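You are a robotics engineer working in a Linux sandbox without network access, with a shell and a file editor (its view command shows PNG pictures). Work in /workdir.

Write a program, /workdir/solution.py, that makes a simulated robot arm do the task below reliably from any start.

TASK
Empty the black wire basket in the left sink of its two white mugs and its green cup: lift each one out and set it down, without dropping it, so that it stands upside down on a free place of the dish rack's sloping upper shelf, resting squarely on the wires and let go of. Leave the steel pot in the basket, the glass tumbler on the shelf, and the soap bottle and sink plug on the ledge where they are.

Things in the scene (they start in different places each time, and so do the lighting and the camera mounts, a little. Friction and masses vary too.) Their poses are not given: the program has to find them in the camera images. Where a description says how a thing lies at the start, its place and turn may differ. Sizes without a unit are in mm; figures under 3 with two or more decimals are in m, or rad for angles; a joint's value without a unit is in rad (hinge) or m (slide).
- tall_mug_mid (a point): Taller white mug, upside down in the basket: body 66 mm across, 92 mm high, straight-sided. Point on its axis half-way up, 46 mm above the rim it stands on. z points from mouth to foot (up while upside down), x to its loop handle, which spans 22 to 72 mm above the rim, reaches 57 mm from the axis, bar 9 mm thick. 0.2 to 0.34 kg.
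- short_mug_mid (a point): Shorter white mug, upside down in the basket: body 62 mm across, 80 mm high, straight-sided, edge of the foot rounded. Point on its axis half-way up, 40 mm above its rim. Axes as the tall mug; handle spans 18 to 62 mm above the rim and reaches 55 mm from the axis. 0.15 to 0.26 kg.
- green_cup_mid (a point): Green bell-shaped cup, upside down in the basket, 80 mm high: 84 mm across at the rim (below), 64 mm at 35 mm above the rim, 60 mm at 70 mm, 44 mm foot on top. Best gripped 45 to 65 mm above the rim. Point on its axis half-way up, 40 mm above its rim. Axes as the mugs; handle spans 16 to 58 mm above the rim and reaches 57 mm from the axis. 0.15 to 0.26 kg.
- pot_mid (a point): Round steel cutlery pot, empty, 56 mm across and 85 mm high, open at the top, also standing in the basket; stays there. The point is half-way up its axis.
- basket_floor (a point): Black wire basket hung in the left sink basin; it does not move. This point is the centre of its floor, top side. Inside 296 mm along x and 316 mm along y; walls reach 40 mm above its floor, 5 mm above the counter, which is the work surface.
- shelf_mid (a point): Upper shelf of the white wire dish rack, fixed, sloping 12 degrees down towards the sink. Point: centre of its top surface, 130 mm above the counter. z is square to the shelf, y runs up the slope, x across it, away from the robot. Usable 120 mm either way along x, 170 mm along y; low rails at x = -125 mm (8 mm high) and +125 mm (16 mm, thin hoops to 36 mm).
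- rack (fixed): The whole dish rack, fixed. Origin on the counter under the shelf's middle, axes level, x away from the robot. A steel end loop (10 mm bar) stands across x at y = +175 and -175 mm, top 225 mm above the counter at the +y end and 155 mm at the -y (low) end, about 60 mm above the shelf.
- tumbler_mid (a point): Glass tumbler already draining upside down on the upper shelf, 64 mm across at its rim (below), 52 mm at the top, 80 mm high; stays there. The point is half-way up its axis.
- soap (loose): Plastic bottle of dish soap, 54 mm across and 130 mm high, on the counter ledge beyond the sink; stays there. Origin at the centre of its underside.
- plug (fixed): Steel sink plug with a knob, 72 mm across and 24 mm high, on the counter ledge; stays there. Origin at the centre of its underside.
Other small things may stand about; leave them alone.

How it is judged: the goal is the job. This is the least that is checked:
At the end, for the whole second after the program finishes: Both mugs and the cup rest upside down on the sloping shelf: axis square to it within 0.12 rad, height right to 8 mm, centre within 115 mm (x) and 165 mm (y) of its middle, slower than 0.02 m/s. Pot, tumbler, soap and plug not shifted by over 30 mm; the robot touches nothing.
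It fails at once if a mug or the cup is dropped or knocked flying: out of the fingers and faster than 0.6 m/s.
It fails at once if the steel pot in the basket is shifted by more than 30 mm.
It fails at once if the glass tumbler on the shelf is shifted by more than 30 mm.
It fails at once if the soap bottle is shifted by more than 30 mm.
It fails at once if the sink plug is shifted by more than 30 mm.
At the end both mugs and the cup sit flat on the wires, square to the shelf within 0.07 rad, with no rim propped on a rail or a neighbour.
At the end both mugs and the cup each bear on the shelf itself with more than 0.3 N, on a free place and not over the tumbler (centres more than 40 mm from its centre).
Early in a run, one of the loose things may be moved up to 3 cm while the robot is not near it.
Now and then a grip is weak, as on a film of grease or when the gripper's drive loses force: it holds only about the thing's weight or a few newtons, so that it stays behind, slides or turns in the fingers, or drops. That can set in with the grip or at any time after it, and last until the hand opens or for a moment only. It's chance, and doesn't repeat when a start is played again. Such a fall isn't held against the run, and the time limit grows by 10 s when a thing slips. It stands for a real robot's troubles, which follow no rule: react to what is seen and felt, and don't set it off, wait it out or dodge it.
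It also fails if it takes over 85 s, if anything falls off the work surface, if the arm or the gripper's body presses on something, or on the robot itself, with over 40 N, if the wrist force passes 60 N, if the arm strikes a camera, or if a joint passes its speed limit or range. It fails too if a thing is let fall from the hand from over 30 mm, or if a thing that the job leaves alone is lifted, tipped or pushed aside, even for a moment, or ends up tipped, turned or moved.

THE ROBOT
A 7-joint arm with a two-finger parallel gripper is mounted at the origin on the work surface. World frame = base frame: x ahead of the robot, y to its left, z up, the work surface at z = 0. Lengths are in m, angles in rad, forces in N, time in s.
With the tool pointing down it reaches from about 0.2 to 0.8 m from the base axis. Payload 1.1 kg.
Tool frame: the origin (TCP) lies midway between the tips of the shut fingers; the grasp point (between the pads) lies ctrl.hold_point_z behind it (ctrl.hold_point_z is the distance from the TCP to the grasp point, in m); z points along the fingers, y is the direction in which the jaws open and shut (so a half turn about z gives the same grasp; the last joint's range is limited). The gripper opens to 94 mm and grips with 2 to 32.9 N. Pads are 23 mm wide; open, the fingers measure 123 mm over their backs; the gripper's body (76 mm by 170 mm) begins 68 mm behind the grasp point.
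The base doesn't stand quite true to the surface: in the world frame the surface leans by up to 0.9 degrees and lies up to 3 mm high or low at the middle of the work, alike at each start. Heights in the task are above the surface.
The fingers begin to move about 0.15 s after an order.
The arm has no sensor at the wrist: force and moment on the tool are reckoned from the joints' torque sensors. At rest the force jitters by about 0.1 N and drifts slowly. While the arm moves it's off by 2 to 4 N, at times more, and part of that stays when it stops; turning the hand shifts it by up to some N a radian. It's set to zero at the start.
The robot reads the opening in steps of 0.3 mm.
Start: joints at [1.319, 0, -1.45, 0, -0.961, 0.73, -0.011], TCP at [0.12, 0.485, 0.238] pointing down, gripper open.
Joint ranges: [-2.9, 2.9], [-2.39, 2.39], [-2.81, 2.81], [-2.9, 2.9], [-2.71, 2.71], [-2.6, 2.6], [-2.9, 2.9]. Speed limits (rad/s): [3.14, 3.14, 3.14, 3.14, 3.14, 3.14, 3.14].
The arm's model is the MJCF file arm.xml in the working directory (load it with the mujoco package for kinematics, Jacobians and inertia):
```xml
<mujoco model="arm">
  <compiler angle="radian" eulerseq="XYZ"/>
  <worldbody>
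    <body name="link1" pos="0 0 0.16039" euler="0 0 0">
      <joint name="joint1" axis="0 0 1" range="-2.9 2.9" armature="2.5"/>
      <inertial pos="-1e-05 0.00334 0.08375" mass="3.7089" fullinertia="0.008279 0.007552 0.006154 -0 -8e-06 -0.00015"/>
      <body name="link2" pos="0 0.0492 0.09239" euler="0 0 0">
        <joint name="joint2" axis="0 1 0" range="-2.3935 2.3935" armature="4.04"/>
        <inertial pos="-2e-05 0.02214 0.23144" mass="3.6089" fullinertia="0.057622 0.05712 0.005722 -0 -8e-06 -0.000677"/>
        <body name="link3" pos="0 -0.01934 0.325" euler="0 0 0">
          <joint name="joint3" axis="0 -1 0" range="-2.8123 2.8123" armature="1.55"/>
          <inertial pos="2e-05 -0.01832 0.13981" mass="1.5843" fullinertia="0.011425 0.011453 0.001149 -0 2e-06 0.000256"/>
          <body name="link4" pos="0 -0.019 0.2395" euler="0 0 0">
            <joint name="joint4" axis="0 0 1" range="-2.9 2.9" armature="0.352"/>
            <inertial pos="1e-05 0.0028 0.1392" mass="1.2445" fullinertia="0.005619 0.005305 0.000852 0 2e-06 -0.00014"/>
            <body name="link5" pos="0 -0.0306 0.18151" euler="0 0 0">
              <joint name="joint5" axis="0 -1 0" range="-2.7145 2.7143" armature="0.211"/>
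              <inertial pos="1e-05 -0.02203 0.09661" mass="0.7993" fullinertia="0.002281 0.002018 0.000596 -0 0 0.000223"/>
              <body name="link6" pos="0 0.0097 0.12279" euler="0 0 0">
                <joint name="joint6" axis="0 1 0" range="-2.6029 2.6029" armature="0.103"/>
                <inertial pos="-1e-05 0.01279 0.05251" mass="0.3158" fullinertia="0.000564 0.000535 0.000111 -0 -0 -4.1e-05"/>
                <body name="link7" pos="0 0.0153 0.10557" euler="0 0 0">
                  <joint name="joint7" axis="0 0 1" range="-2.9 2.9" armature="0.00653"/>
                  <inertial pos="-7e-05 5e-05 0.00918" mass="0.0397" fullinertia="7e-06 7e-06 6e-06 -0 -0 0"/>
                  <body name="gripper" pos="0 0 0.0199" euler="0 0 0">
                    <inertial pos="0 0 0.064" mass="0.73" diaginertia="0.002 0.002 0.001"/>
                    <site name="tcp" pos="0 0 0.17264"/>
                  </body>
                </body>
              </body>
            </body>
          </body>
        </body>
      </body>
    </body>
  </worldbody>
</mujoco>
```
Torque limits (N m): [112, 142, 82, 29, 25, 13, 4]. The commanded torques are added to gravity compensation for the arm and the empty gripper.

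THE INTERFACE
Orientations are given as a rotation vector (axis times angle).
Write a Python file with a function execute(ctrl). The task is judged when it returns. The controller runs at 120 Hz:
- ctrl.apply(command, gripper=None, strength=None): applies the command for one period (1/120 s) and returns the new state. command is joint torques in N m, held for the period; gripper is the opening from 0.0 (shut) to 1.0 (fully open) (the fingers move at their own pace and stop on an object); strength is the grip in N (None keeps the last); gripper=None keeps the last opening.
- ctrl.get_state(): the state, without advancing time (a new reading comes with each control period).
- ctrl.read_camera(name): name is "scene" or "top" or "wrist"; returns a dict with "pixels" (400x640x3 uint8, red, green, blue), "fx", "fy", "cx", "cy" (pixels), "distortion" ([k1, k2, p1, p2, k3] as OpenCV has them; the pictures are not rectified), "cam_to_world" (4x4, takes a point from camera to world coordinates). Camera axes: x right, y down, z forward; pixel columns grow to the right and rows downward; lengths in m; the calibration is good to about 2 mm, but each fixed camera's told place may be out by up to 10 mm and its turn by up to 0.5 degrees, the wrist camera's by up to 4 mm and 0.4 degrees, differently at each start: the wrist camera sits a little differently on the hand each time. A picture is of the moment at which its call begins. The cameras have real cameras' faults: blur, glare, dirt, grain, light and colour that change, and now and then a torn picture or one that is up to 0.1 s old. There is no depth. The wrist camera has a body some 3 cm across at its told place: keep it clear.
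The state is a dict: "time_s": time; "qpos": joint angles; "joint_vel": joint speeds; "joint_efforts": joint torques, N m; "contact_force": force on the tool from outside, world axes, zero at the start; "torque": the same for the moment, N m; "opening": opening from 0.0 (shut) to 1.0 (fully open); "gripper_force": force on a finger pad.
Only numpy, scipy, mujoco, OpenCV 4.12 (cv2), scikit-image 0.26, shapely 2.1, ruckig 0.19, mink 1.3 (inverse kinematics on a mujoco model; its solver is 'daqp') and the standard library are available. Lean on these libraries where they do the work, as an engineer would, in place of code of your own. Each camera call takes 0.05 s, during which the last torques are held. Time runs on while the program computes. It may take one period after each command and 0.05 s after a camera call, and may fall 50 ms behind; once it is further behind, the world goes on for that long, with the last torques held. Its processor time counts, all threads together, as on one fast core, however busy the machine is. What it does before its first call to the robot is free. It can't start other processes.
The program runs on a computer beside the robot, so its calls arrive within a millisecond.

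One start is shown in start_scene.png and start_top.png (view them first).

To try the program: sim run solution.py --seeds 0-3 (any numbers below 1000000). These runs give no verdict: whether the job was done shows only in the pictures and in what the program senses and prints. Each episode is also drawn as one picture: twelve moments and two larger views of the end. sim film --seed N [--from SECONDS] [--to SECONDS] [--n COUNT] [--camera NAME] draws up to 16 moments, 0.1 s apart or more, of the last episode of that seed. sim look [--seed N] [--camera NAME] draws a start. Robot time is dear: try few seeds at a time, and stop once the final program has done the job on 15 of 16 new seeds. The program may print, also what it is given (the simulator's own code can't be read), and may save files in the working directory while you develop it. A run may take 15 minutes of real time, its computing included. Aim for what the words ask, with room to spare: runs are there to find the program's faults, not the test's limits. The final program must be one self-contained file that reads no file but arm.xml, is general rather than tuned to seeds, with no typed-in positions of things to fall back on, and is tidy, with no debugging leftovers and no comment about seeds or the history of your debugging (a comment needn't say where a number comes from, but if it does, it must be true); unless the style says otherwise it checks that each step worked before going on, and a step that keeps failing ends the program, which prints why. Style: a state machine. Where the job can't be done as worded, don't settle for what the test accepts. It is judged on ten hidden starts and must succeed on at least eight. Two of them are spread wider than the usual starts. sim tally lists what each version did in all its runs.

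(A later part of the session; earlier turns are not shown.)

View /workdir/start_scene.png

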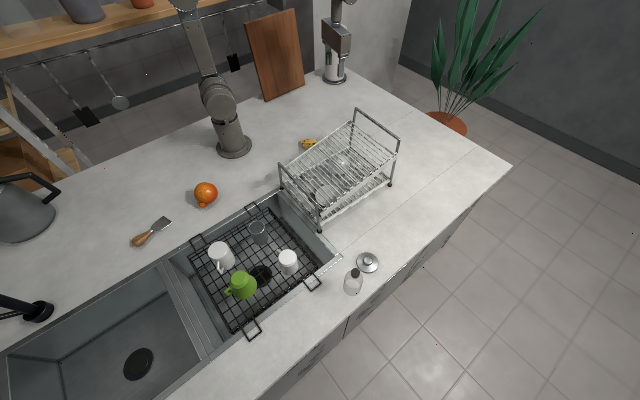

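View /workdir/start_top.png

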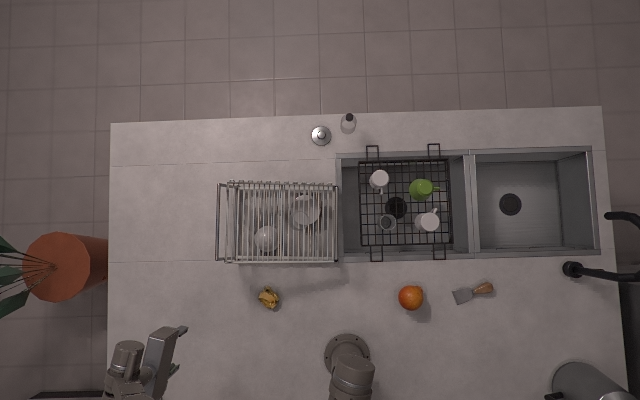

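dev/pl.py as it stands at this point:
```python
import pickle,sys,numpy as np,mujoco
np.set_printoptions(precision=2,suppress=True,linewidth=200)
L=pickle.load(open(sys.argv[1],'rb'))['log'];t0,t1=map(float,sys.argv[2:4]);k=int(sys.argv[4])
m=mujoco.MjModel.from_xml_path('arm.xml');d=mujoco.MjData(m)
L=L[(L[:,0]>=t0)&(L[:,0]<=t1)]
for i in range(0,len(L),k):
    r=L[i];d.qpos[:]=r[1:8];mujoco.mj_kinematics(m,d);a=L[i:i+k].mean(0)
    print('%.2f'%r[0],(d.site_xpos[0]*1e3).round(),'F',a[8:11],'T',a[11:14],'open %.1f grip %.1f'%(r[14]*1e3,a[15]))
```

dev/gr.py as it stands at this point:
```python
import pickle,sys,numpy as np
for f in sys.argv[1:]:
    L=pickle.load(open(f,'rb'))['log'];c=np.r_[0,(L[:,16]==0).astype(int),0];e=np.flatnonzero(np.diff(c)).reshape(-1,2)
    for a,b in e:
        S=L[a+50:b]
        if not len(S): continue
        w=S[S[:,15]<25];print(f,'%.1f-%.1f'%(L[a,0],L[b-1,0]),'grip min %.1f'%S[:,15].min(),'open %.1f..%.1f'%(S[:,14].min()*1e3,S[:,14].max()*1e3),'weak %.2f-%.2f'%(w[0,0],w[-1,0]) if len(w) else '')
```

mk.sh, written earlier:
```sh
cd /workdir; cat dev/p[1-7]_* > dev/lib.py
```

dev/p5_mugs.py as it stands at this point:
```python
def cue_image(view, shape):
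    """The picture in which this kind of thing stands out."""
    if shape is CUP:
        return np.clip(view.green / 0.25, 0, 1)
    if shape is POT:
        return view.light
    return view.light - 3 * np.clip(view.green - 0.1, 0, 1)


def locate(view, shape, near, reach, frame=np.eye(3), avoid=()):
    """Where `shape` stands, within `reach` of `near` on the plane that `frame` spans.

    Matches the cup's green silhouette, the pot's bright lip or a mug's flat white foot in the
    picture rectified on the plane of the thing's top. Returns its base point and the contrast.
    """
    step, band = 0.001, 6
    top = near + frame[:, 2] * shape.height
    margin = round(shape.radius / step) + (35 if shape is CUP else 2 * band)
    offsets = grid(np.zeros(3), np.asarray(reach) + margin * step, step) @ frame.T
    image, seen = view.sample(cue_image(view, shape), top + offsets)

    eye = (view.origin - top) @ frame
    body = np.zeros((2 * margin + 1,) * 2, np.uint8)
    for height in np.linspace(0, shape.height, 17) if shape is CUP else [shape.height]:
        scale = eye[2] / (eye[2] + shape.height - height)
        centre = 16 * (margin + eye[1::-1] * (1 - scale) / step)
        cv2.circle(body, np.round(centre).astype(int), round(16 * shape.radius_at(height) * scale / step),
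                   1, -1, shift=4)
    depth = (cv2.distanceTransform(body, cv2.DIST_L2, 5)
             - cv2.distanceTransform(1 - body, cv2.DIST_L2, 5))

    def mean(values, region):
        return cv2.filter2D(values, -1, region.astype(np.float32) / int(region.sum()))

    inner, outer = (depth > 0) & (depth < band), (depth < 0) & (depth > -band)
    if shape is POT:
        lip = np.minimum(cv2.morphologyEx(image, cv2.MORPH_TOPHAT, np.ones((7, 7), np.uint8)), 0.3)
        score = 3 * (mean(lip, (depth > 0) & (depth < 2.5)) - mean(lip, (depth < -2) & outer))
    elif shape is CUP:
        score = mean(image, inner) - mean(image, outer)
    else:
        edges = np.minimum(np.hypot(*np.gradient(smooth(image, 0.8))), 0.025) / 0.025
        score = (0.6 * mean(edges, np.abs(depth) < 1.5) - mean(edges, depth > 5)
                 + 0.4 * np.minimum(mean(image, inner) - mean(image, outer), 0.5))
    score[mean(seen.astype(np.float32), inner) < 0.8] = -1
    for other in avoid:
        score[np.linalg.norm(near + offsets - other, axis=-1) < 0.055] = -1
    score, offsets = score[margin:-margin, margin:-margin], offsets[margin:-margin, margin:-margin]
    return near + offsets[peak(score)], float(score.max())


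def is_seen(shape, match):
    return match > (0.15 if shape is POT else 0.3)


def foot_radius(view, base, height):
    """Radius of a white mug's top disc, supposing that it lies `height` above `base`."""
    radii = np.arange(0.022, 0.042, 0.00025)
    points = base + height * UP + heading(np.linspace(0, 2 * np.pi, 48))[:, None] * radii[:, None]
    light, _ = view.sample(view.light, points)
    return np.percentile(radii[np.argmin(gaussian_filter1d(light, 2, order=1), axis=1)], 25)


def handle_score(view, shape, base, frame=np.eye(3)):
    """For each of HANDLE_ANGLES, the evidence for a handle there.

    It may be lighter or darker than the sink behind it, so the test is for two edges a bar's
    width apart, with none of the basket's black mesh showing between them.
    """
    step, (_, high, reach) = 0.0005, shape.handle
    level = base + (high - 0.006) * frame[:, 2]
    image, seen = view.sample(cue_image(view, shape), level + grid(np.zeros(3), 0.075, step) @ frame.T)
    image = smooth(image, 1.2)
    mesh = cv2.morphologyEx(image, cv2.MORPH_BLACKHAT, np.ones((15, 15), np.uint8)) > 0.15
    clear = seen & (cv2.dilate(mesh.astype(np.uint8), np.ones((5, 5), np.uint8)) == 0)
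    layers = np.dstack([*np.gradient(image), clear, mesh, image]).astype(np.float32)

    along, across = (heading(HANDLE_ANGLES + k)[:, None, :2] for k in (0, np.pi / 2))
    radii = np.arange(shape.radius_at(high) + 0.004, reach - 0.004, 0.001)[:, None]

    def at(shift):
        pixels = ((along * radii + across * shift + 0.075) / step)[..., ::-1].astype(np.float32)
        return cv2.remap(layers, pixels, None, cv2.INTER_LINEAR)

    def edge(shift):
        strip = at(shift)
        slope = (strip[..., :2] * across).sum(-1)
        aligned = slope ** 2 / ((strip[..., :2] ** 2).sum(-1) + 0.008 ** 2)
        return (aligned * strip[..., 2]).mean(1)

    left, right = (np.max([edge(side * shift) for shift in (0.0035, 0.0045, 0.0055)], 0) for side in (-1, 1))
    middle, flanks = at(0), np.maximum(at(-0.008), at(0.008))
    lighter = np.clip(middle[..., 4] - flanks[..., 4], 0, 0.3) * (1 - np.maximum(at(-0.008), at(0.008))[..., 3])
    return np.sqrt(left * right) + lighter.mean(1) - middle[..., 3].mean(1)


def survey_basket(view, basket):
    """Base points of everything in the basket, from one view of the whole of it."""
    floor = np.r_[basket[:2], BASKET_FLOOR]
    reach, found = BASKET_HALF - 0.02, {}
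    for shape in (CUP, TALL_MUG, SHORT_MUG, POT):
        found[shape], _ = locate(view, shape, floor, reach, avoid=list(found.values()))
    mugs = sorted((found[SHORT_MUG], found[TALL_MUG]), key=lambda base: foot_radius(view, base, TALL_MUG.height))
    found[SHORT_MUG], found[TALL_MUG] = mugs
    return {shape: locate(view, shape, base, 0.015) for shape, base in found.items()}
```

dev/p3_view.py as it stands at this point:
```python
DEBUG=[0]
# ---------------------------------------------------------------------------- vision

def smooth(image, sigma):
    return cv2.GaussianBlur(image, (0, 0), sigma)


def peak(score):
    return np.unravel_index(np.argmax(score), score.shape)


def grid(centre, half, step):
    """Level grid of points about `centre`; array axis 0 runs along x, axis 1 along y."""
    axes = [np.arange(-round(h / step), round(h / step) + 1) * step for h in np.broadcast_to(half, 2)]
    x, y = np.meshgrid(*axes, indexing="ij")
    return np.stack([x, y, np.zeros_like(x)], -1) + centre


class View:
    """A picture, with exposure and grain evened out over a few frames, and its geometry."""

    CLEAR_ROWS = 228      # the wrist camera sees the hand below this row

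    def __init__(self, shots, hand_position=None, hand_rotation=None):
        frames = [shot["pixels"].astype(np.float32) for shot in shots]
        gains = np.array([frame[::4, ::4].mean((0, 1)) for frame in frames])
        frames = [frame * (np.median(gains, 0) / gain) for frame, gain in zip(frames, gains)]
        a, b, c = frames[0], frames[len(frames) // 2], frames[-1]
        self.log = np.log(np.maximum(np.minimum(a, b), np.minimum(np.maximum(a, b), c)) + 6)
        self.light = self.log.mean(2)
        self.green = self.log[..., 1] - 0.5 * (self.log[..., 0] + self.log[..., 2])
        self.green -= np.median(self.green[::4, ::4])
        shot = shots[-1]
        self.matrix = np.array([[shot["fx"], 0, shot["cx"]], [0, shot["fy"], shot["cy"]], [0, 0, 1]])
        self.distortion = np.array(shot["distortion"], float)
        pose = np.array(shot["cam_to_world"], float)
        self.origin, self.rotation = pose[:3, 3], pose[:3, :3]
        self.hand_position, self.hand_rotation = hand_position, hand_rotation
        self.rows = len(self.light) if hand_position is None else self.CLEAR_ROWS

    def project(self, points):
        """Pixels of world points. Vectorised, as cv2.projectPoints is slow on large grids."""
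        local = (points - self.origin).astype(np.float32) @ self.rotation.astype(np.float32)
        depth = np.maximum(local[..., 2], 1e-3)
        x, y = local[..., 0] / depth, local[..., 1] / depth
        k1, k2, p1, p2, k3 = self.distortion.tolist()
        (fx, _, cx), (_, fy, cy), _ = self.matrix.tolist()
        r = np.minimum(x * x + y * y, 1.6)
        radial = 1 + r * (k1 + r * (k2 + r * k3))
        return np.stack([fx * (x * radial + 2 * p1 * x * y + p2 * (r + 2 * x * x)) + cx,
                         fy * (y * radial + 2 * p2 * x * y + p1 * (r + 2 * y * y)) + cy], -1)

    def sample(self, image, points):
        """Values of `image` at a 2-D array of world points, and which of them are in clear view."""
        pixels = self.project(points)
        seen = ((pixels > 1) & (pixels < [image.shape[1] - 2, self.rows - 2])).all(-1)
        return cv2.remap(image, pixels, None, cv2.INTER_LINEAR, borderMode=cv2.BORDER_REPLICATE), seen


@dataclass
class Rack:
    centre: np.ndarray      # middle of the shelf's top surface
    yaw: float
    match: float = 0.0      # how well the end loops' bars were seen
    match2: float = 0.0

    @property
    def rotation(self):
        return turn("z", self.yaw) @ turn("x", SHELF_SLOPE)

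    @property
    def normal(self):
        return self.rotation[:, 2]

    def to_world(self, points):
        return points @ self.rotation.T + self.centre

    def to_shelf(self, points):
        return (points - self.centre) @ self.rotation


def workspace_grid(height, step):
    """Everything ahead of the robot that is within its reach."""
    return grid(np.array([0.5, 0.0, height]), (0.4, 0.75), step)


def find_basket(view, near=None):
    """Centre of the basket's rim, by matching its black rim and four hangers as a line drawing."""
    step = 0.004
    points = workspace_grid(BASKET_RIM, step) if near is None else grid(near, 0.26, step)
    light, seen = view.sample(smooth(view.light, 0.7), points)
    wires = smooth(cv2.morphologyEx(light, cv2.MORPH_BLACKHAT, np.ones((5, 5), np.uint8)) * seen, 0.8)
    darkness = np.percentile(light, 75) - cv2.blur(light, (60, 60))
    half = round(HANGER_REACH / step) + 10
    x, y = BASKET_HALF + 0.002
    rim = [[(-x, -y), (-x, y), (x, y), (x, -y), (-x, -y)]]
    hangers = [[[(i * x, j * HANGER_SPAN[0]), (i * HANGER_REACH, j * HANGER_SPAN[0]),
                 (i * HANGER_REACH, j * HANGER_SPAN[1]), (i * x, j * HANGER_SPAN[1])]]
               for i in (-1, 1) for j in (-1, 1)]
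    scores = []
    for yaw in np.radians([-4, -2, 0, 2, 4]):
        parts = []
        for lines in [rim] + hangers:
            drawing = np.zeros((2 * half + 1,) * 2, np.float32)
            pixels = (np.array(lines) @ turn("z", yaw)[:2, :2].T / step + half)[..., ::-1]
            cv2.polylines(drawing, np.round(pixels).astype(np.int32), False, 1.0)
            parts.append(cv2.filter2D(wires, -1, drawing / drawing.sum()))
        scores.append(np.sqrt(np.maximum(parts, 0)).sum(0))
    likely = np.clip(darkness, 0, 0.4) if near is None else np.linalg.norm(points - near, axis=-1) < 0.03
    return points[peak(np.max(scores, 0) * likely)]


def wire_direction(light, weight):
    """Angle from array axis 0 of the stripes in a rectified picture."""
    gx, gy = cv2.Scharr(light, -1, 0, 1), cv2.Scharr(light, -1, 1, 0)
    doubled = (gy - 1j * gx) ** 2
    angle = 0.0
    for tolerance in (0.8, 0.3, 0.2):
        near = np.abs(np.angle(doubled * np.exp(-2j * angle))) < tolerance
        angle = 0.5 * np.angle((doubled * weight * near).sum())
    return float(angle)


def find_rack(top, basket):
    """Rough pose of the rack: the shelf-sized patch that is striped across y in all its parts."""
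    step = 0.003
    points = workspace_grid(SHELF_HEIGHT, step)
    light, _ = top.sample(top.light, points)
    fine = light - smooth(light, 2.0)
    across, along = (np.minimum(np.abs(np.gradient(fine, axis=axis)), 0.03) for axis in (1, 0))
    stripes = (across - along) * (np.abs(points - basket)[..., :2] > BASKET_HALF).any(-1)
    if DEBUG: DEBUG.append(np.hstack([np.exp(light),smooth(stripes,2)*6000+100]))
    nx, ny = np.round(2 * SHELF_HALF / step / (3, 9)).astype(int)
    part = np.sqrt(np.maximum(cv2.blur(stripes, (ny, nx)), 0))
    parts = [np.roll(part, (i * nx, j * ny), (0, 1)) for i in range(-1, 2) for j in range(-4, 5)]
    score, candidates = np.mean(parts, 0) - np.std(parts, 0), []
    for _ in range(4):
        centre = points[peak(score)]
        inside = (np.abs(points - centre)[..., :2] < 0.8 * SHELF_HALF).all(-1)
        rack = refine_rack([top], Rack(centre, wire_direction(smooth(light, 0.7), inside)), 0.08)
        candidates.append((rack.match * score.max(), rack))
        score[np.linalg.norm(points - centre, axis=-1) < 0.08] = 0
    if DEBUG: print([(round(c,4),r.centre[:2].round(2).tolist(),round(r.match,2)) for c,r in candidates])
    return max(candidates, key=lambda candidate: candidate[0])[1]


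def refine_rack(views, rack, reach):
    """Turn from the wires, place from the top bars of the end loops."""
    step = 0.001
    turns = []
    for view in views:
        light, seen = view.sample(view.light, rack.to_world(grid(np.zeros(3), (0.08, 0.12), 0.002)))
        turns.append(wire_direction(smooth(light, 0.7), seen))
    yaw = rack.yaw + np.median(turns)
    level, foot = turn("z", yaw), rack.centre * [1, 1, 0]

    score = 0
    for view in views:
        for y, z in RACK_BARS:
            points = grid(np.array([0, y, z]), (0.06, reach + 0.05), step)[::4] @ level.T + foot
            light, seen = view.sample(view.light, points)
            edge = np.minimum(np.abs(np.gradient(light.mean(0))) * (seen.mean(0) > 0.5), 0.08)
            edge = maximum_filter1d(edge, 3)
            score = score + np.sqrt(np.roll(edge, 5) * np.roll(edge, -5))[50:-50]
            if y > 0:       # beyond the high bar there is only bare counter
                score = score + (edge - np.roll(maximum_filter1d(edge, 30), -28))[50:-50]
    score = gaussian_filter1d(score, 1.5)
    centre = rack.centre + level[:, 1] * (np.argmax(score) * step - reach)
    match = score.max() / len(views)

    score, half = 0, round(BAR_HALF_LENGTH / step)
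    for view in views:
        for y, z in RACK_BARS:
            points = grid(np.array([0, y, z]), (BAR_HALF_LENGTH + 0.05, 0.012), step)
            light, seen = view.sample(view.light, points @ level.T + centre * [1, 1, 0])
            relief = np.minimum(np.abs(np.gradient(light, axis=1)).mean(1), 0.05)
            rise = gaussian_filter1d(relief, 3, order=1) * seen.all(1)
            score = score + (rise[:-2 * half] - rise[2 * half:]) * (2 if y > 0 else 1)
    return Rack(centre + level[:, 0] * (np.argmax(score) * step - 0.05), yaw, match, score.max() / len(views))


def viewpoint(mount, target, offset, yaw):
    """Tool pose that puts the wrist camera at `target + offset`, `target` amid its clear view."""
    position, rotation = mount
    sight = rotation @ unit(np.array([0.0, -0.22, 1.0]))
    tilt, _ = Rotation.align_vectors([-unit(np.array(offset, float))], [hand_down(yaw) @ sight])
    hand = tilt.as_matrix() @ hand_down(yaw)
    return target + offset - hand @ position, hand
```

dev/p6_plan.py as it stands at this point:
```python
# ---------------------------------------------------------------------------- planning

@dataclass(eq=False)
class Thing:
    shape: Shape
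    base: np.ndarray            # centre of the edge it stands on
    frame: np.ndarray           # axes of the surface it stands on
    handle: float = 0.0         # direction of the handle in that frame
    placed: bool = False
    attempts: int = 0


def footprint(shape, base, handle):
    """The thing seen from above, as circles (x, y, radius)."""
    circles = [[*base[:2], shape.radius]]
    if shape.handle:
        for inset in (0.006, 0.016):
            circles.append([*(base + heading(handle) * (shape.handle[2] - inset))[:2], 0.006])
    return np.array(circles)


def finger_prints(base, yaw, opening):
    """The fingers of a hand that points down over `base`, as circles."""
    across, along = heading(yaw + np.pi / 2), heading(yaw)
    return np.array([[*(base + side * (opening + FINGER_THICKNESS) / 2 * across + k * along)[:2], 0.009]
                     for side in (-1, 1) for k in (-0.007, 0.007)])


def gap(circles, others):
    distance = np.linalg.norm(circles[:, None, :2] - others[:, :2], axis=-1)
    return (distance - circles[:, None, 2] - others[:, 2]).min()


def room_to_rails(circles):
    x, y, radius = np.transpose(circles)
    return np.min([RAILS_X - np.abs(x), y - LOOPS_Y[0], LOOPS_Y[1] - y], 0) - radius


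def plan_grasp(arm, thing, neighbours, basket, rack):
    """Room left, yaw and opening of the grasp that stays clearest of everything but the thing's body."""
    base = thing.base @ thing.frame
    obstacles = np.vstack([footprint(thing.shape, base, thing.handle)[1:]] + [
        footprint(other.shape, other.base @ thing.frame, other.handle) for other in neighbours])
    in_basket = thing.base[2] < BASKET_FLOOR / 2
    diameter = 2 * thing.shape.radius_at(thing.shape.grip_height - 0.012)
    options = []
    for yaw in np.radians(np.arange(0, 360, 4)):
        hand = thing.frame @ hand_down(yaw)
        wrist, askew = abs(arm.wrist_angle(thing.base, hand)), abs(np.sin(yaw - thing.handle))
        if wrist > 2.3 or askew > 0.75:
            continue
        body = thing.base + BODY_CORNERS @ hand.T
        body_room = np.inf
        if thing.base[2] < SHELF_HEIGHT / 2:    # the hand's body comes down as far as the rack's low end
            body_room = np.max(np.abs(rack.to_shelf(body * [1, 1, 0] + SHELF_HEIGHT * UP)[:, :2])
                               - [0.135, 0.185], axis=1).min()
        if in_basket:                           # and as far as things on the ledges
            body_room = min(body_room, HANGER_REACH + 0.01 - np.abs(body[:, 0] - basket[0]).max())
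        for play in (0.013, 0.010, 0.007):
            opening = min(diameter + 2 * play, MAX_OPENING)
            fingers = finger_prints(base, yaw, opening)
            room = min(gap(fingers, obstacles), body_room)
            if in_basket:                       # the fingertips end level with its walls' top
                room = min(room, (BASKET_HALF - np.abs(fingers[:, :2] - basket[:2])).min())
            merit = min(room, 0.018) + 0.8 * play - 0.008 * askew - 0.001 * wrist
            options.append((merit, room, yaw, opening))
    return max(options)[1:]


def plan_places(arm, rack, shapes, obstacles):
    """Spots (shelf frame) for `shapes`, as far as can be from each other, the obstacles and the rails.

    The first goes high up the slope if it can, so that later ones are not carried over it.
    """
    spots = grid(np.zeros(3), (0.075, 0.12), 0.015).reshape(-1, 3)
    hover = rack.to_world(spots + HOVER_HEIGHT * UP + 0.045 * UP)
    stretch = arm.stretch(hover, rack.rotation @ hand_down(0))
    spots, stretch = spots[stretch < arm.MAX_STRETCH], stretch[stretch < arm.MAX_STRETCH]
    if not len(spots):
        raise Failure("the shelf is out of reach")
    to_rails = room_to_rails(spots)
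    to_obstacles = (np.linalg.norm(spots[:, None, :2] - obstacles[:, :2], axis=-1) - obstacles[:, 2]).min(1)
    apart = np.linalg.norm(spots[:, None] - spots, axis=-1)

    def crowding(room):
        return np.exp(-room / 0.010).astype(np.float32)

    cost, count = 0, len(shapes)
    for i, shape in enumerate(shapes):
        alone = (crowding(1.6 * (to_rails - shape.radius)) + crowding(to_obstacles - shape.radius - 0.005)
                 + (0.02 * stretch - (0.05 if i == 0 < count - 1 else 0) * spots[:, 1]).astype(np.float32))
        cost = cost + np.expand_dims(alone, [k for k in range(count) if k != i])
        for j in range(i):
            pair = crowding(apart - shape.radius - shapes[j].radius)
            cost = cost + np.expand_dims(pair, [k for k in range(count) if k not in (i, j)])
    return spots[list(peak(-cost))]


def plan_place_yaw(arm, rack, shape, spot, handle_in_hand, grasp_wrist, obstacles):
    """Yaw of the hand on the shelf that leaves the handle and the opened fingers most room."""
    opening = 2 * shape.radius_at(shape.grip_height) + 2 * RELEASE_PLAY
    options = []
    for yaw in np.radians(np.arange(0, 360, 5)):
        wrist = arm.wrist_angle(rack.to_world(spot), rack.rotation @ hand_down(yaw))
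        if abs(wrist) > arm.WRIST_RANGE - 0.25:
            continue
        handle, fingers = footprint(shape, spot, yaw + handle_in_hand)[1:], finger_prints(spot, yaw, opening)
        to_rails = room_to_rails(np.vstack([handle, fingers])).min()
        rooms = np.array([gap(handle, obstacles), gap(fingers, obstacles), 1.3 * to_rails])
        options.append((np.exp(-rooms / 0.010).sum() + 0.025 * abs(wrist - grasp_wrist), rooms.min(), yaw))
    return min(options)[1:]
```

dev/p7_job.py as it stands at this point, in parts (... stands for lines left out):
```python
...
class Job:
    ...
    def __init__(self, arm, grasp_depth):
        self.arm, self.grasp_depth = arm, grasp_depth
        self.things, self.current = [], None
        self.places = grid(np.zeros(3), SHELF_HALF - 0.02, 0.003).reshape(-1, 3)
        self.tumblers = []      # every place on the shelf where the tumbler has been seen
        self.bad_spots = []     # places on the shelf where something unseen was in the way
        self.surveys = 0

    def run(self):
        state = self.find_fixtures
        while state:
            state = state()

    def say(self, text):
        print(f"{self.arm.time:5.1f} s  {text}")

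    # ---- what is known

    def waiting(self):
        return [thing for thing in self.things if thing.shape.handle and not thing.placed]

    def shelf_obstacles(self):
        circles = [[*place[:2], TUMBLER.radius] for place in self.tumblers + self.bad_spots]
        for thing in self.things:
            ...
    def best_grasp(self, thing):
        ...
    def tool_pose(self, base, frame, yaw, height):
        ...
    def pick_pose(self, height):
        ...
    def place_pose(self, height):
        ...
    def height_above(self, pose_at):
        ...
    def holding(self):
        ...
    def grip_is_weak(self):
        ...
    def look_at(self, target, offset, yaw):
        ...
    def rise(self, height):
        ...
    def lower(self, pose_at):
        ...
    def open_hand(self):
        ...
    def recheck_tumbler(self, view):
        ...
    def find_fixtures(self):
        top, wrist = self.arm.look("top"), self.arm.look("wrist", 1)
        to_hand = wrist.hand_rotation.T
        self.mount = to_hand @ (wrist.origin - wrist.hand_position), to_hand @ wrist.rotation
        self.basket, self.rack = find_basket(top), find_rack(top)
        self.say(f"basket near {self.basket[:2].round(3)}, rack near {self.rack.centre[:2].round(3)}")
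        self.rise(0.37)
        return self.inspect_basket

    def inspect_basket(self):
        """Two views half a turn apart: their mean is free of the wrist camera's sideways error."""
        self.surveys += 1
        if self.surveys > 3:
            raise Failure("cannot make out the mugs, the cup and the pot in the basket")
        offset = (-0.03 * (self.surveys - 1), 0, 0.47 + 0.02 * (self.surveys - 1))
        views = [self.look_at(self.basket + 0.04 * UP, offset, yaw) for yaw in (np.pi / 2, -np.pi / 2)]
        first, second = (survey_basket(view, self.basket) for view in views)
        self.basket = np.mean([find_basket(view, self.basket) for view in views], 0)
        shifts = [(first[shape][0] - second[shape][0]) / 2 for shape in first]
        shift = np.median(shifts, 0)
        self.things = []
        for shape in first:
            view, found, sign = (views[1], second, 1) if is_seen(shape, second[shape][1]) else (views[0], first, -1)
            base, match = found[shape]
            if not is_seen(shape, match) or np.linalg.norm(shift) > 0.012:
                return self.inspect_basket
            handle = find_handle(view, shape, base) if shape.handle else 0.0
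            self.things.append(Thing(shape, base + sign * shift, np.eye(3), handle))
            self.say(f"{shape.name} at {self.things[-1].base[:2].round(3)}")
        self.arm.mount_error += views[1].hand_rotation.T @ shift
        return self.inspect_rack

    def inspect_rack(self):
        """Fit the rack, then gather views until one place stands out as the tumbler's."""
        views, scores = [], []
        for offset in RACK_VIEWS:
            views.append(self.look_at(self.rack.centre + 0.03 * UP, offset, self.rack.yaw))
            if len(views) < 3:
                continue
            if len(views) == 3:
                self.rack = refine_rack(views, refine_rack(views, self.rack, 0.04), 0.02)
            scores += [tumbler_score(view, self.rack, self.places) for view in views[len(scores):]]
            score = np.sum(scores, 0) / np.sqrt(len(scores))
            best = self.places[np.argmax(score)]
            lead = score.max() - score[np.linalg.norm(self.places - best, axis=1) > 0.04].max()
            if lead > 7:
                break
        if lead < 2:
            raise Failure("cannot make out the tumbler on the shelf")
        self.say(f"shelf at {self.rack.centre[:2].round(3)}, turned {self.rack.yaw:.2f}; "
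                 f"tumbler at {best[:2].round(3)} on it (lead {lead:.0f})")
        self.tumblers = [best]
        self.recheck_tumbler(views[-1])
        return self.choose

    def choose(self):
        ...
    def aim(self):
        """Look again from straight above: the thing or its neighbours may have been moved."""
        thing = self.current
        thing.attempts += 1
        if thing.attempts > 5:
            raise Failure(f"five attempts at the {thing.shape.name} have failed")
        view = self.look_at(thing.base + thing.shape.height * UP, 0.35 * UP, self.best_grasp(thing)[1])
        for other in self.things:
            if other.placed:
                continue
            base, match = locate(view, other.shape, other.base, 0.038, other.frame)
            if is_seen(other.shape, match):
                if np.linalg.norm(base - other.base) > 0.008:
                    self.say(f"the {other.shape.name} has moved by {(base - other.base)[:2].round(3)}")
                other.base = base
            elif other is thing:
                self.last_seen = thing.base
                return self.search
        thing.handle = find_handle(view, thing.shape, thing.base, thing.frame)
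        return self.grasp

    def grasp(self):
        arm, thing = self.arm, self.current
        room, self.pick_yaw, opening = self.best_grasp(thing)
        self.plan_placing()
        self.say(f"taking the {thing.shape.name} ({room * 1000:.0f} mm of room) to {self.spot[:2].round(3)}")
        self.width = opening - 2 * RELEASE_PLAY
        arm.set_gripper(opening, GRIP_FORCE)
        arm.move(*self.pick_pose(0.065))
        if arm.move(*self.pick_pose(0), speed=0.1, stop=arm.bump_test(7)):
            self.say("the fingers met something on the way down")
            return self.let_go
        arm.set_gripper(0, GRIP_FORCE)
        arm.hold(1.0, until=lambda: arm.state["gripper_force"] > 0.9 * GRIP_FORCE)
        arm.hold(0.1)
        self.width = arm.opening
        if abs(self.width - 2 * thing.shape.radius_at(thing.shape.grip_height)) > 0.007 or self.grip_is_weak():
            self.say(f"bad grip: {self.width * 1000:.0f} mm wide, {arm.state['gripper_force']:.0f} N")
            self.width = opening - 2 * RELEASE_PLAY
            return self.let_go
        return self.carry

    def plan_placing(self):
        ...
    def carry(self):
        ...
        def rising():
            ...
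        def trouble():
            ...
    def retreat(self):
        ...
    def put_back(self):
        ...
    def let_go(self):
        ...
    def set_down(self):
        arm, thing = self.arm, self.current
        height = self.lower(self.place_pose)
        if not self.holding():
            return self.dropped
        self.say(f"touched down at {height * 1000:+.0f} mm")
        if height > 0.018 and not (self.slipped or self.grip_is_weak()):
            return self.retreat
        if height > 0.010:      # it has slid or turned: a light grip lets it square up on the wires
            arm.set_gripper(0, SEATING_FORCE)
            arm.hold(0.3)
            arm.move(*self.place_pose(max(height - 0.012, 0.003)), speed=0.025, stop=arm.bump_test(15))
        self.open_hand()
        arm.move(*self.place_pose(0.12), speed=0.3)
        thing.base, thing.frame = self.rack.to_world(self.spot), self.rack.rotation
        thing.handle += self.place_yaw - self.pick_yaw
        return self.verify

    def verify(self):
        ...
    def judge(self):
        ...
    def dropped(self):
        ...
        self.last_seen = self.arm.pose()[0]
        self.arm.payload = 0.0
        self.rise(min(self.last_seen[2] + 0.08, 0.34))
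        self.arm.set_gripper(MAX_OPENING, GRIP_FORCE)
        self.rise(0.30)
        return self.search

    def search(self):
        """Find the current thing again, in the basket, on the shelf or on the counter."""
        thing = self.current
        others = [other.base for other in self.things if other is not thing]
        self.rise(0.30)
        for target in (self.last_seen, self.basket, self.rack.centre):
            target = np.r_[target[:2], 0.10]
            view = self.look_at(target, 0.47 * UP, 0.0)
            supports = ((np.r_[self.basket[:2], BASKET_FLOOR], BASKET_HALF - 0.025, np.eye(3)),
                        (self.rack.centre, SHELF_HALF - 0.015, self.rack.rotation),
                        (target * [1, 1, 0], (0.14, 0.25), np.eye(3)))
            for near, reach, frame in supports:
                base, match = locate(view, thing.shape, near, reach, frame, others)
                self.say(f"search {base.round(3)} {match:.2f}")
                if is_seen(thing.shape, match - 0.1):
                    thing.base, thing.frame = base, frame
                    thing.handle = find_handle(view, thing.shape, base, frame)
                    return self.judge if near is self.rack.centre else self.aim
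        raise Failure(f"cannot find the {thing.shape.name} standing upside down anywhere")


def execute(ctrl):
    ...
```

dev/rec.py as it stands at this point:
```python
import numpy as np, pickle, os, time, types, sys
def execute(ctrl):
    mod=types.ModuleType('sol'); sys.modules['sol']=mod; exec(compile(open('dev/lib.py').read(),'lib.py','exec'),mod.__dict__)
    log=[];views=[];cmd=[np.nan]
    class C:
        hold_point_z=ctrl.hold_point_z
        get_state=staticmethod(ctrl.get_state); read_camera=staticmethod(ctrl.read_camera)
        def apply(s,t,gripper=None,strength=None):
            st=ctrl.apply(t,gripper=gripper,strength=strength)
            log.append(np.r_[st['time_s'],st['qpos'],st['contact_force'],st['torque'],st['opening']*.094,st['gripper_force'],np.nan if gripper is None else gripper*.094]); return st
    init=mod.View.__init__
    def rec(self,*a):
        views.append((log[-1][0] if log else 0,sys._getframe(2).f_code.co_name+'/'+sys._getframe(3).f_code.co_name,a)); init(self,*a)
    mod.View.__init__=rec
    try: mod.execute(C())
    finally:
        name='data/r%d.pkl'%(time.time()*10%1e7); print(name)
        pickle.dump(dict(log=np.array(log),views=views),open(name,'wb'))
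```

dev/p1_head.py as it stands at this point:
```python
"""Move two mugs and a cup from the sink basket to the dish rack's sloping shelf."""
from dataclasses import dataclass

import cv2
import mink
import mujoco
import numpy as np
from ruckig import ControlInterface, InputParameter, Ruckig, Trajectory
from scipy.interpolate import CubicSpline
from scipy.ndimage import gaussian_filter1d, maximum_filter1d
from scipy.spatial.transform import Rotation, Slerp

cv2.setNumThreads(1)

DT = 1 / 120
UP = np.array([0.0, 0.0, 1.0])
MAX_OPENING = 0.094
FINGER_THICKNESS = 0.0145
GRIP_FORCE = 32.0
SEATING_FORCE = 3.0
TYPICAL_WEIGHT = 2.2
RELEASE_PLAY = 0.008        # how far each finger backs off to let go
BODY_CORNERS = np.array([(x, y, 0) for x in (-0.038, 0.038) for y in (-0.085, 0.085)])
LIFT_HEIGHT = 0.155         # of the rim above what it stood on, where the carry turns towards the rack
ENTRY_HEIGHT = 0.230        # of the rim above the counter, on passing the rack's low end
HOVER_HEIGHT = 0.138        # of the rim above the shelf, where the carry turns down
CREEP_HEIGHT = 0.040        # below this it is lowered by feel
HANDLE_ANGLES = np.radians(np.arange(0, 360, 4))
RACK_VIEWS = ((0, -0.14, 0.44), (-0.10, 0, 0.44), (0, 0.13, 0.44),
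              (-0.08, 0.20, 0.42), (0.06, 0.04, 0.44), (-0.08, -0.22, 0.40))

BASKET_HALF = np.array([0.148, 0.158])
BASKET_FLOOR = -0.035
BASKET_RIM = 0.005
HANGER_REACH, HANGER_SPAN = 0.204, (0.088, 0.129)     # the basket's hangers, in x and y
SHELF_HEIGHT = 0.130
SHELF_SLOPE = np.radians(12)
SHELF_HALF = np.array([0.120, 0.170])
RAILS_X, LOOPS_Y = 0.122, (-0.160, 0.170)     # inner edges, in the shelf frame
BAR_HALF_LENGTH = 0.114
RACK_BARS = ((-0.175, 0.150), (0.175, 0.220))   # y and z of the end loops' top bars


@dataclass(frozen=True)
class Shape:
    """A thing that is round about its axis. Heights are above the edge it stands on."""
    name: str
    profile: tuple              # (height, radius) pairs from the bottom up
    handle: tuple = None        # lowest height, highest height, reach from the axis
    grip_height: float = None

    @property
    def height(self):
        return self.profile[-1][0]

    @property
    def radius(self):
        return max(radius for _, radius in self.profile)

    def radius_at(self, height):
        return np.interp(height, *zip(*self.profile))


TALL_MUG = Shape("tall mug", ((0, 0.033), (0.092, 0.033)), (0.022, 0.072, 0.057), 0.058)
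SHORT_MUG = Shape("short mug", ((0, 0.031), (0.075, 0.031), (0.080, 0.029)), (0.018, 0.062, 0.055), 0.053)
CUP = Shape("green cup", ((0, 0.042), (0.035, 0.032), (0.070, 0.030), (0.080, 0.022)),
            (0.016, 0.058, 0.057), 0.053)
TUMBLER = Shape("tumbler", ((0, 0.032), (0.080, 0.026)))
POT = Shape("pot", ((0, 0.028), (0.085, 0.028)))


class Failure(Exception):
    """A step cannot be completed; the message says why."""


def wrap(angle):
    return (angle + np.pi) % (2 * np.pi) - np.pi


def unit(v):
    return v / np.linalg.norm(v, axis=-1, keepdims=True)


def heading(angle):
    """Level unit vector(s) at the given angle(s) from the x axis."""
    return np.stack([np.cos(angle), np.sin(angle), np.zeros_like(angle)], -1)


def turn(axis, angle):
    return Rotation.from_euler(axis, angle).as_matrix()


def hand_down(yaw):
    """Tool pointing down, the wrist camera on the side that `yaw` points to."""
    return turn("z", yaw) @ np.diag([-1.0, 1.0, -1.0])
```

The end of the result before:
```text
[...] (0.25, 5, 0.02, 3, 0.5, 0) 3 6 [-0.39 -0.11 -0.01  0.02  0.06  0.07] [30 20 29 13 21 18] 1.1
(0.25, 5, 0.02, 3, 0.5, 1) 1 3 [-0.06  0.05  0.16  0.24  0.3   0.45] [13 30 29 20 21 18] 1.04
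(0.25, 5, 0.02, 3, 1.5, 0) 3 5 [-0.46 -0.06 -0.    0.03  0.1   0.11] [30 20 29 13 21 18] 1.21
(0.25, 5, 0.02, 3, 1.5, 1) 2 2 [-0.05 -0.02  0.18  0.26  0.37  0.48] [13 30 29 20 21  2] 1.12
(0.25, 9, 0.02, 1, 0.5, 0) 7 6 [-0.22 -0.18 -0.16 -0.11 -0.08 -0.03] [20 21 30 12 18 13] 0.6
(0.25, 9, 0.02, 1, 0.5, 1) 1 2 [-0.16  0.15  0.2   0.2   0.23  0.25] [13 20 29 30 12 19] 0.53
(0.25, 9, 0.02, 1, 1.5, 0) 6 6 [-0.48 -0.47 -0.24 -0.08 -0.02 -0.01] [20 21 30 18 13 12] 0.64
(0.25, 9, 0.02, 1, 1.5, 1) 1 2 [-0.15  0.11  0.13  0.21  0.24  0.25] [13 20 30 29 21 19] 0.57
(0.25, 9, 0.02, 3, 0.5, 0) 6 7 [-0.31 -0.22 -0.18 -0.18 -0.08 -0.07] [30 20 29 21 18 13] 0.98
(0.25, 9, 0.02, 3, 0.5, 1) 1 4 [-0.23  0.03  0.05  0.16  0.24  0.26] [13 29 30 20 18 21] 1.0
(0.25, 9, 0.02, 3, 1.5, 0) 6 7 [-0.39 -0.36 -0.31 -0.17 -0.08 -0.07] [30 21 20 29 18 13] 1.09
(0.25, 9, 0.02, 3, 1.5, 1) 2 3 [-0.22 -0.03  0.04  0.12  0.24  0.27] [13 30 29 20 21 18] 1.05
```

```bash
cd /workdir; python3 dev/pl.py data/r2152091.pkl 34.9 36.8 6; python3 - <<'E'
s=open('dev/p5_mugs.py').read()
a=s.index('def handle_score'); b=s.index('def survey_basket')
s=s[:a]+'''def handle_score(view, shape, base, frame=np.eye(3)):
    """For each of HANDLE_ANGLES, the evidence for a handle there.

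    With glare in the sink a handle may be lighter or darker than what is behind it, so the test
    is for two sharp edges a bar's width apart, with none of the black mesh showing between them.
    """
    step, half, (_, high, reach) = 0.0005, 0.075, shape.handle
    level = base + (high - 0.006) * frame[:, 2]
    image, _ = view.sample(cue_image(view, shape), level + grid(np.zeros(3), half, step) @ frame.T)
    image = smooth(image, 1.0)
    mesh = cv2.morphologyEx(image, cv2.MORPH_BLACKHAT, np.ones((17, 17), np.uint8)) > 0.25
    clear = (cv2.dilate(mesh.astype(np.uint8), np.ones((5, 5), np.uint8)) == 0).astype(np.float32)
    filled = np.where(clear > 0, image, smooth(image * clear, 4) / (smooth(clear, 4) + 1e-6))
    layers = np.dstack([filled, clear, mesh]).astype(np.float32)

    # Strips 1 mm apart along each possible handle; axes: strip, angle, radius.
    along, across = (heading(HANDLE_ANGLES + k)[:, None, :2] for k in (0, np.pi / 2))
    bar = along * np.arange(shape.radius_at(high) + 0.004, reach - 0.003, 0.001)[:, None]
    strips = [((bar + across * shift + half) / step)[..., ::-1] for shift in np.linspace(-0.009, 0.009, 19)]
    value, clear, mesh = np.moveaxis(
        [cv2.remap(layers, strip.astype(np.float32), None, cv2.INTER_LINEAR) for strip in strips], -1, 0)
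    weight = clear[1:] * clear[:-1]
    slope = (np.clip(np.diff(value, axis=0), -0.08, 0.08) * weight).sum(2) / np.maximum(weight.sum(2), 8)
    sharp = np.abs(slope[3:-3] - (slope[:-6] + slope[6:]) / 2)
    edges = np.minimum(sharp[:4].max(0), sharp[-4:].max(0))
    lighter = np.clip(value[8:11].mean(0) - np.maximum(value[1], value[-2]), 0, 0.2).mean(1)
    return edges / (edges + 0.02) + lighter - mesh[7:12].mean((0, 2))


'''+s[b:]
s=s.replace("frame=np.eye(3), avoid=()):","frame=np.eye(3), avoid=(), allowed=None):").replace('''    score, offsets = score[margin''','''    if allowed:
        score[~allowed(near + offsets)] = -1
    score, offsets = score[margin''')
open('dev/p5_mugs.py','w').write(s)

s=open('dev/p3_view.py').read()
s=s.replace("DEBUG=[0]\n","")
s="\n".join(l for l in s.split("\n") if 'DEBUG' not in l)
s=s.replace("    match2: float = 0.0\n","").replace("match, score.max() / len(views))","match)").replace("rack.match * score.max()","rack.match ** 2 * score.max()")
open('dev/p3_view.py','w').write(s)

s=open('dev/p6_plan.py').read()
s=s.replace('''    attempts: int = 0
''','''    attempts: int = 0
    evidence: np.ndarray = 0.0  # for each of HANDLE_ANGLES

    def weigh_handle(self, score, memory=0.5):
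        self.evidence = memory * self.evidence + score
        self.handle = HANDLE_ANGLES[np.argmax(self.evidence)]
''')
open('dev/p6_plan.py','w').write(s)

s=open('dev/p7_job.py').read()
s=s.replace('''            handle = find_handle(view, shape, base) if shape.handle else 0.0
            self.things.append(Thing(shape, base + sign * shift, np.eye(3), handle))
            self.say(f"{shape.name} at {self.things[-1].base[:2].round(3)}")
''','''            thing = Thing(shape, base + sign * shift, np.eye(3))
            if shape.handle:
                thing.weigh_handle(handle_score(view, shape, base))
            self.things.append(thing)
            self.say(f"{shape.name} at {thing.base[:2].round(3)}")
''')
s=s.replace("        self.basket, self.rack = find_basket(top), find_rack(top)\n","        self.basket = find_basket(top)\n        self.rack = find_rack(top, self.basket)\n")
s=s.replace('''        self.surveys += 1
        if self.surveys > 3:
            raise Failure("cannot make out the mugs, the cup and the pot in the basket")
        offset = (-0.03 * (self.surveys - 1), 0, 0.47 + 0.02 * (self.surveys - 1))
''','''        retry = self.attempt("make out the mugs, the cup and the pot in the basket", 3)
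        offset = (-0.04 * retry, 0, 0.51 + 0.02 * retry)
''').replace("        self.surveys = 0\n","        self.attempts = Counter()\n")
s=s.replace('''    # ---- what is known
''','''    def attempt(self, step, limit):
        """Count an attempt at `step`; returns how many went before."""
        self.attempts[step] += 1
        if self.attempts[step] > limit:
            raise Failure(f"{limit} attempts to {step} have failed")
        return self.attempts[step] - 1

    # ---- what is known
''')
s=s.replace('''        thing.attempts += 1
        if thing.attempts > 5:
            raise Failure(f"five attempts at the {thing.shape.name} have failed")
''','''        self.attempt(f"move the {thing.shape.name}", 5)
''')
s=s.replace('''        views, scores = [], []
''','''        retry = self.attempt("make out the rack and the tumbler on it", 3)
        views, scores = [], []
''').replace('''self.rack, 0.04), 0.02)
''','''self.rack, 0.04), 0.02)
                if self.rack.match < 0.125 - 0.02 * retry:
                    self.rack = refine_rack(views, self.rack, 0.25)
                    return self.inspect_rack
''').replace('''        if lead < 2:
            raise Failure("cannot make out the tumbler on the shelf")
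''','''        if lead < 3:
            return self.inspect_rack
''').replace('(lead {lead:.0f})")','(lead {lead:.0f} {self.rack.match:.2f})")')
s=s.replace("        thing.handle = find_handle(view, thing.shape, thing.base, thing.frame)\n","        thing.weigh_handle(handle_score(view, thing.shape, thing.base, thing.frame))\n")
s=s.replace('''        self.plan_placing()
''','''        if room < -0.004:
            raise Failure(f"no room for the hand at the {thing.shape.name}")
        self.plan_placing()
''')
s=s.replace('''speed=0.1, stop=arm.bump_test(7)):
            self.say("the fingers met something on the way down")
''','''speed=0.07, stop=arm.bump_test(6)):
            self.say("the fingers met something on the way down, most likely the handle")
            thing.weigh_handle(3 * np.sin(HANDLE_ANGLES - self.pick_yaw) ** 4, memory=1.0)
''')
s=s.replace("        thing.handle += self.place_yaw - self.pick_yaw\n","        thing.handle += self.place_yaw - self.pick_yaw\n        thing.evidence = np.cos(HANDLE_ANGLES - thing.handle)\n")
a=s.index("    def search"); b=s.index("def execute")
s=s[:a]+'''    def on_open_counter(self, points):
        """Which of `points` are clear of the rack and of the sinks, which run off towards -y."""
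        by_rack = (np.abs(self.rack.to_shelf(points * [1, 1, 0] + SHELF_HEIGHT * UP))[..., :2] < SHELF_HALF + 0.02).all(-1)
        offset = points - self.basket
        by_sink = (np.abs(offset[..., 0]) < HANGER_REACH - 0.02) & (offset[..., 1] < BASKET_HALF[1] + 0.02)
        return ~by_rack & ~by_sink & (offset[..., 0] < HANGER_REACH)

    def search(self):
        """Find the current thing again, in the basket, on the shelf or on the counter."""
        thing = self.current
        self.attempt(f"find the {thing.shape.name} again", 4)
        others = [other.base for other in self.things if other is not thing]
        self.rise(0.30)
        for target in (self.last_seen, self.basket, self.rack.centre):
            target = np.r_[target[:2], 0.10]
            view = self.look_at(target, 0.47 * UP, 0.0)
            supports = {"basket": (np.r_[self.basket[:2], BASKET_FLOOR], BASKET_HALF - 0.025, np.eye(3), others),
                        "shelf": (self.rack.centre, SHELF_HALF - 0.015, self.rack.rotation, others),
                        "counter": (target * [1, 1, 0], (0.14, 0.25), np.eye(3), others, self.on_open_counter)}
            found = {name: locate(view, thing.shape, *where) for name, where in supports.items()}
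            self.say(str(found))
            name = max(found, key=lambda name: found[name][1])
            if is_seen(thing.shape, found[name][1] - 0.1):
                self.say(f"the {thing.shape.name} stands on the {name} at {found[name][0][:2].round(3)}")
                thing.base, thing.frame = found[name][0], supports[name][2]
                thing.weigh_handle(handle_score(view, thing.shape, thing.base, thing.frame), memory=0.0)
                return self.judge if name == "shelf" else self.aim
        raise Failure(f"cannot find the {thing.shape.name} standing upside down anywhere")


'''+s[b:]
open('dev/p7_job.py','w').write(s)
s=open('dev/p6_plan.py').read().replace("    attempts: int = 0\n","");open('dev/p6_plan.py','w').write(s)
s=open('dev/p1_head.py').read().replace("from dataclasses","from collections import Counter\nfrom dataclasses");open('dev/p1_head.py','w').write(s)
E
sh dev/mk.sh; cat > dev/go.sh <<'E'
cd /workdir; sim run ${2:-dev/rec.py} --seeds $1 > data/o_$1.txt; grep -v "s  \(green cup\|tall mug\|short mug\|pot\) at\|drawn\|printed\|basket near" data/o_$1.txt | sed 's/(forces smoothed.*limit)//';  python3 dev/gr.py $(grep -o 'data/r.*pkl' data/o_$1.txt) | grep weak
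E
sh dev/go.sh 14-15; sh dev/go.sh 18
```

```text
34.90 [ 565. -252.    7.] F [ 0.38 -1.14 -1.81] T [ 0.14  0.09 -0.03] open 87.9 grip 0.0
34.95 [ 565. -252.    7.] F [ 0.32 -1.23 -1.66] T [ 0.14  0.08 -0.04] open 87.9 grip 0.0
35.00 [ 565. -252.    7.] F [ 0.25 -1.1  -1.66] T [ 0.13  0.08 -0.04] open 87.9 grip 0.0
35.05 [ 565. -252.    7.] F [ 0.24 -1.29 -1.56] T [ 0.12  0.08 -0.04] open 87.9 grip 0.0
35.10 [ 565. -252.    7.] F [ 0.2  -1.3  -1.44] T [ 0.12  0.07 -0.04] open 85.7 grip 0.0
35.15 [ 565. -252.    7.] F [ 0.21 -1.15 -1.41] T [ 0.12  0.08 -0.04] open 78.4 grip 0.0
35.20 [ 565. -252.    7.] F [ 0.24 -0.95 -1.48] T [ 0.16  0.06 -0.04] open 69.2 grip 6.3
35.25 [ 565. -252.    7.] F [ 0.26 -1.12 -1.55] T [ 0.12  0.07 -0.04] open 61.9 grip 32.0
35.30 [ 565. -252.    7.] F [ 0.38 -1.09 -1.71] T [ 0.13  0.07 -0.03] open 61.9 grip 32.0
35.35 [ 565. -253.    7.] F [ 0.44 -1.14 -1.77] T [ 0.12  0.08 -0.02] open 61.9 grip 32.0
35.40 [ 565. -252.    7.] F [ 0.69 -1.48 -3.65] T [ 0.16  0.07 -0.09] open 61.9 grip 32.4
35.45 [ 565. -252.    8.] F [ 0.77 -2.01 -2.47] T [ 0.1   0.05 -0.03] open 60.2 grip 32.0
35.50 [ 565. -252.    7.] F [ 0.35 -1.45 -2.53] T [ 0.09  0.05 -0.04] open 60.2 grip 32.0
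35.55 [ 565. -252.    8.] F [ 0.38 -1.9   0.08] T [ 0.05  0.11 -0.01] open 60.2 grip 32.0
35.60 [ 565. -253.    7.] F [ 0.78 -1.85 -0.17] T [0.07 0.09 0.  ] open 60.2 grip 32.0
35.65 [ 565. -252.    7.] F [ 1.   -1.9  -0.24] T [0.11 0.08 0.  ] open 60.2 grip 32.0
35.70 [ 565. -253.    7.] F [ 1.02 -1.86 -0.16] T [0.11 0.08 0.  ] open 60.2 grip 32.0
35.75 [ 565. -253.    7.] F [ 0.92 -1.74 -0.63] T [ 0.1   0.08 -0.  ] open 60.2 grip 16.3
35.80 [ 565. -252.    7.] F [ 1.13 -1.44 -1.31] T [0.11 0.08 0.  ] open 62.5 grip 0.0
35.85 [ 565. -252.    7.] F [ 1.08 -1.49 -1.47] T [0.12 0.09 0.01] open 70.0 grip 0.0
35.90 [ 565. -252.    7.] F [ 1.21 -1.46 -1.29] T [0.11 0.09 0.02] open 75.1 grip 0.0
35.95 [ 565. -252.    7.] F [ 1.27 -1.43 -1.32] T [0.11 0.09 0.01] open 77.0 grip 0.0
36.00 [ 565. -252.    7.] F [ 1.33 -1.35 -1.44] T [0.12 0.1  0.02] open 77.6 grip 0.0
36.05 [ 565. -252.    7.] F [ 1.25 -1.26 -1.65] T [0.11 0.08 0.02] open 77.9 grip 0.0
36.10 [ 565. -252.    8.] F [ 1.22 -1.03 -2.17] T [0.11 0.1  0.04] open 77.9 grip 0.0
36.15 [ 565. -252.   10.] F [ 1.68 -1.17 -3.34] T [0.18 0.15 0.05] open 77.9 grip 0.0
36.20 [ 565. -253.   15.] F [ 1.36 -0.29 -2.78] T [0.12 0.11 0.08] open 77.9 grip 0.0
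36.25 [ 565. -252.   24.] F [ 0.74  0.16 -2.73] T [0.12 0.11 0.06] open 77.9 grip 0.0
36.30 [ 565. -252.   35.] F [ 0.98  0.7  -2.64] T [0.1 0.1 0.1] open 77.9 grip 0.0
36.35 [ 565. -252.   49.] F [ 0.64  0.77 -3.2 ] T [0.14 0.13 0.08] open 77.9 grip 0.0
36.40 [ 565. -253.   66.] F [-0.37  0.1  -2.63] T [ 0.14  0.1  -0.03] open 77.9 grip 0.0
36.45 [ 565. -252.   85.] F [ 0.47 -0.5  -2.48] T [0.16 0.13 0.01] open 77.9 grip 0.0
36.50 [ 565. -252.  104.] F [ 1.03 -0.19 -2.86] T [0.2  0.17 0.06] open 77.9 grip 0.0
36.55 [ 565. -252.  122.] F [ 1.33 -0.37 -2.37] T [0.2  0.17 0.07] open 77.9 grip 0.0
36.60 [ 565. -252.  138.] F [ 2.17 -0.49 -1.67] T [0.18 0.17 0.12] open 77.9 grip 0.0
36.65 [ 565. -252.  152.] F [ 1.51  0.36 -1.18] T [0.13 0.13 0.12] open 77.9 grip 0.0
36.70 [ 565. -252.  162.] F [ 0.49 -1.14 -1.1 ] T [ 0.15  0.11 -0.02] open 77.9 grip 0.0
36.75 [ 565. -252.  170.] F [ 0.72 -1.   -1.11] T [0.15 0.11 0.  ] open 77.9 grip 0.0
36.80 [ 565. -252.  174.] F [ 0.84 -1.3  -1.57] T [ 0.19  0.14 -0.02] open 77.9 grip 0.0
seed 14: ran (45.32 s, 1.54 s of it while the program computed)
  peaks : {'wrist_N': 7.1, 'joint_speed': 0.7}
     10.6 s  shelf at [0.548 0.297], turned -0.11; tumbler at [0.051 0.045] on it (lead 20 0.17)
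     12.8 s  taking the tall mug (19 mm of room) to [-0.06   0.105]
     19.0 s  touched down at +5 mm
     22.0 s  the tall mug stands 1 mm from its spot
     23.6 s  taking the green cup (32 mm of room) to [-0.045 -0.045]
     29.7 s  touched down at +4 mm
     32.0 s  the green cup stands 2 mm from its spot
     33.4 s  taking the short mug (40 mm of room) to [ 0.06 -0.09]
     40.5 s  touched down at +5 mm
     43.7 s  the short mug stands 3 mm from its spot
     43.7 s  both mugs and the cup stand on the shelf
    data/r2154935.pkl
seed 15: ran (42.73 s, 1.64 s of it while the program computed)
  peaks : {'wrist_N': 9.21, 'joint_speed': 0.71}
     10.7 s  shelf at [0.566 0.248], turned 0.06; tumbler at [-0.03   0.027] on it (lead 16 0.18)
     12.9 s  the pot has moved by [0.038 0.034]
     12.9 s  taking the tall mug (36 mm of room) to [0.06  0.105]
     19.4 s  touched down at +4 mm
     21.9 s  the tall mug stands 3 mm from its spot
     23.2 s  taking the green cup (24 mm of room) to [ 0.045 -0.075]
     28.8 s  touched down at +3 mm
     31.1 s  the green cup stands 1 mm from its spot
     32.7 s  taking the short mug (38 mm of room) to [-0.06 -0.09]
     38.8 s  touched down at +4 mm
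     41.1 s  the short mug stands 5 mm from its spot
     41.1 s  both mugs and the cup stand on the shelf
    data/r2154880.pkl
2 run
seed 18: ran (44.25 s, 1.64 s of it while the program computed)
  peaks : {'wrist_N': 11.14, 'joint_speed': 0.71}
     10.7 s  shelf at [0.427 0.302], turned -0.09; tumbler at [-0.012  0.066] on it (lead 19 0.16)
     13.0 s  taking the tall mug (33 mm of room) to [0.06 0.  ]
     19.3 s  touched down at +5 mm
     21.7 s  the tall mug stands 1 mm from its spot
     23.3 s  taking the green cup (31 mm of room) to [-0.045 -0.06 ]
     29.5 s  touched down at +6 mm
     31.8 s  the green cup stands 1 mm from its spot
     33.4 s  taking the short mug (40 mm of room) to [ 0.06  -0.105]
     39.6 s  touched down at +4 mm
     42.6 s  the short mug stands 2 mm from its spot
     42.6 s  both mugs and the cup stand on the shelf
    data/r2155668.pkl
1 run
```

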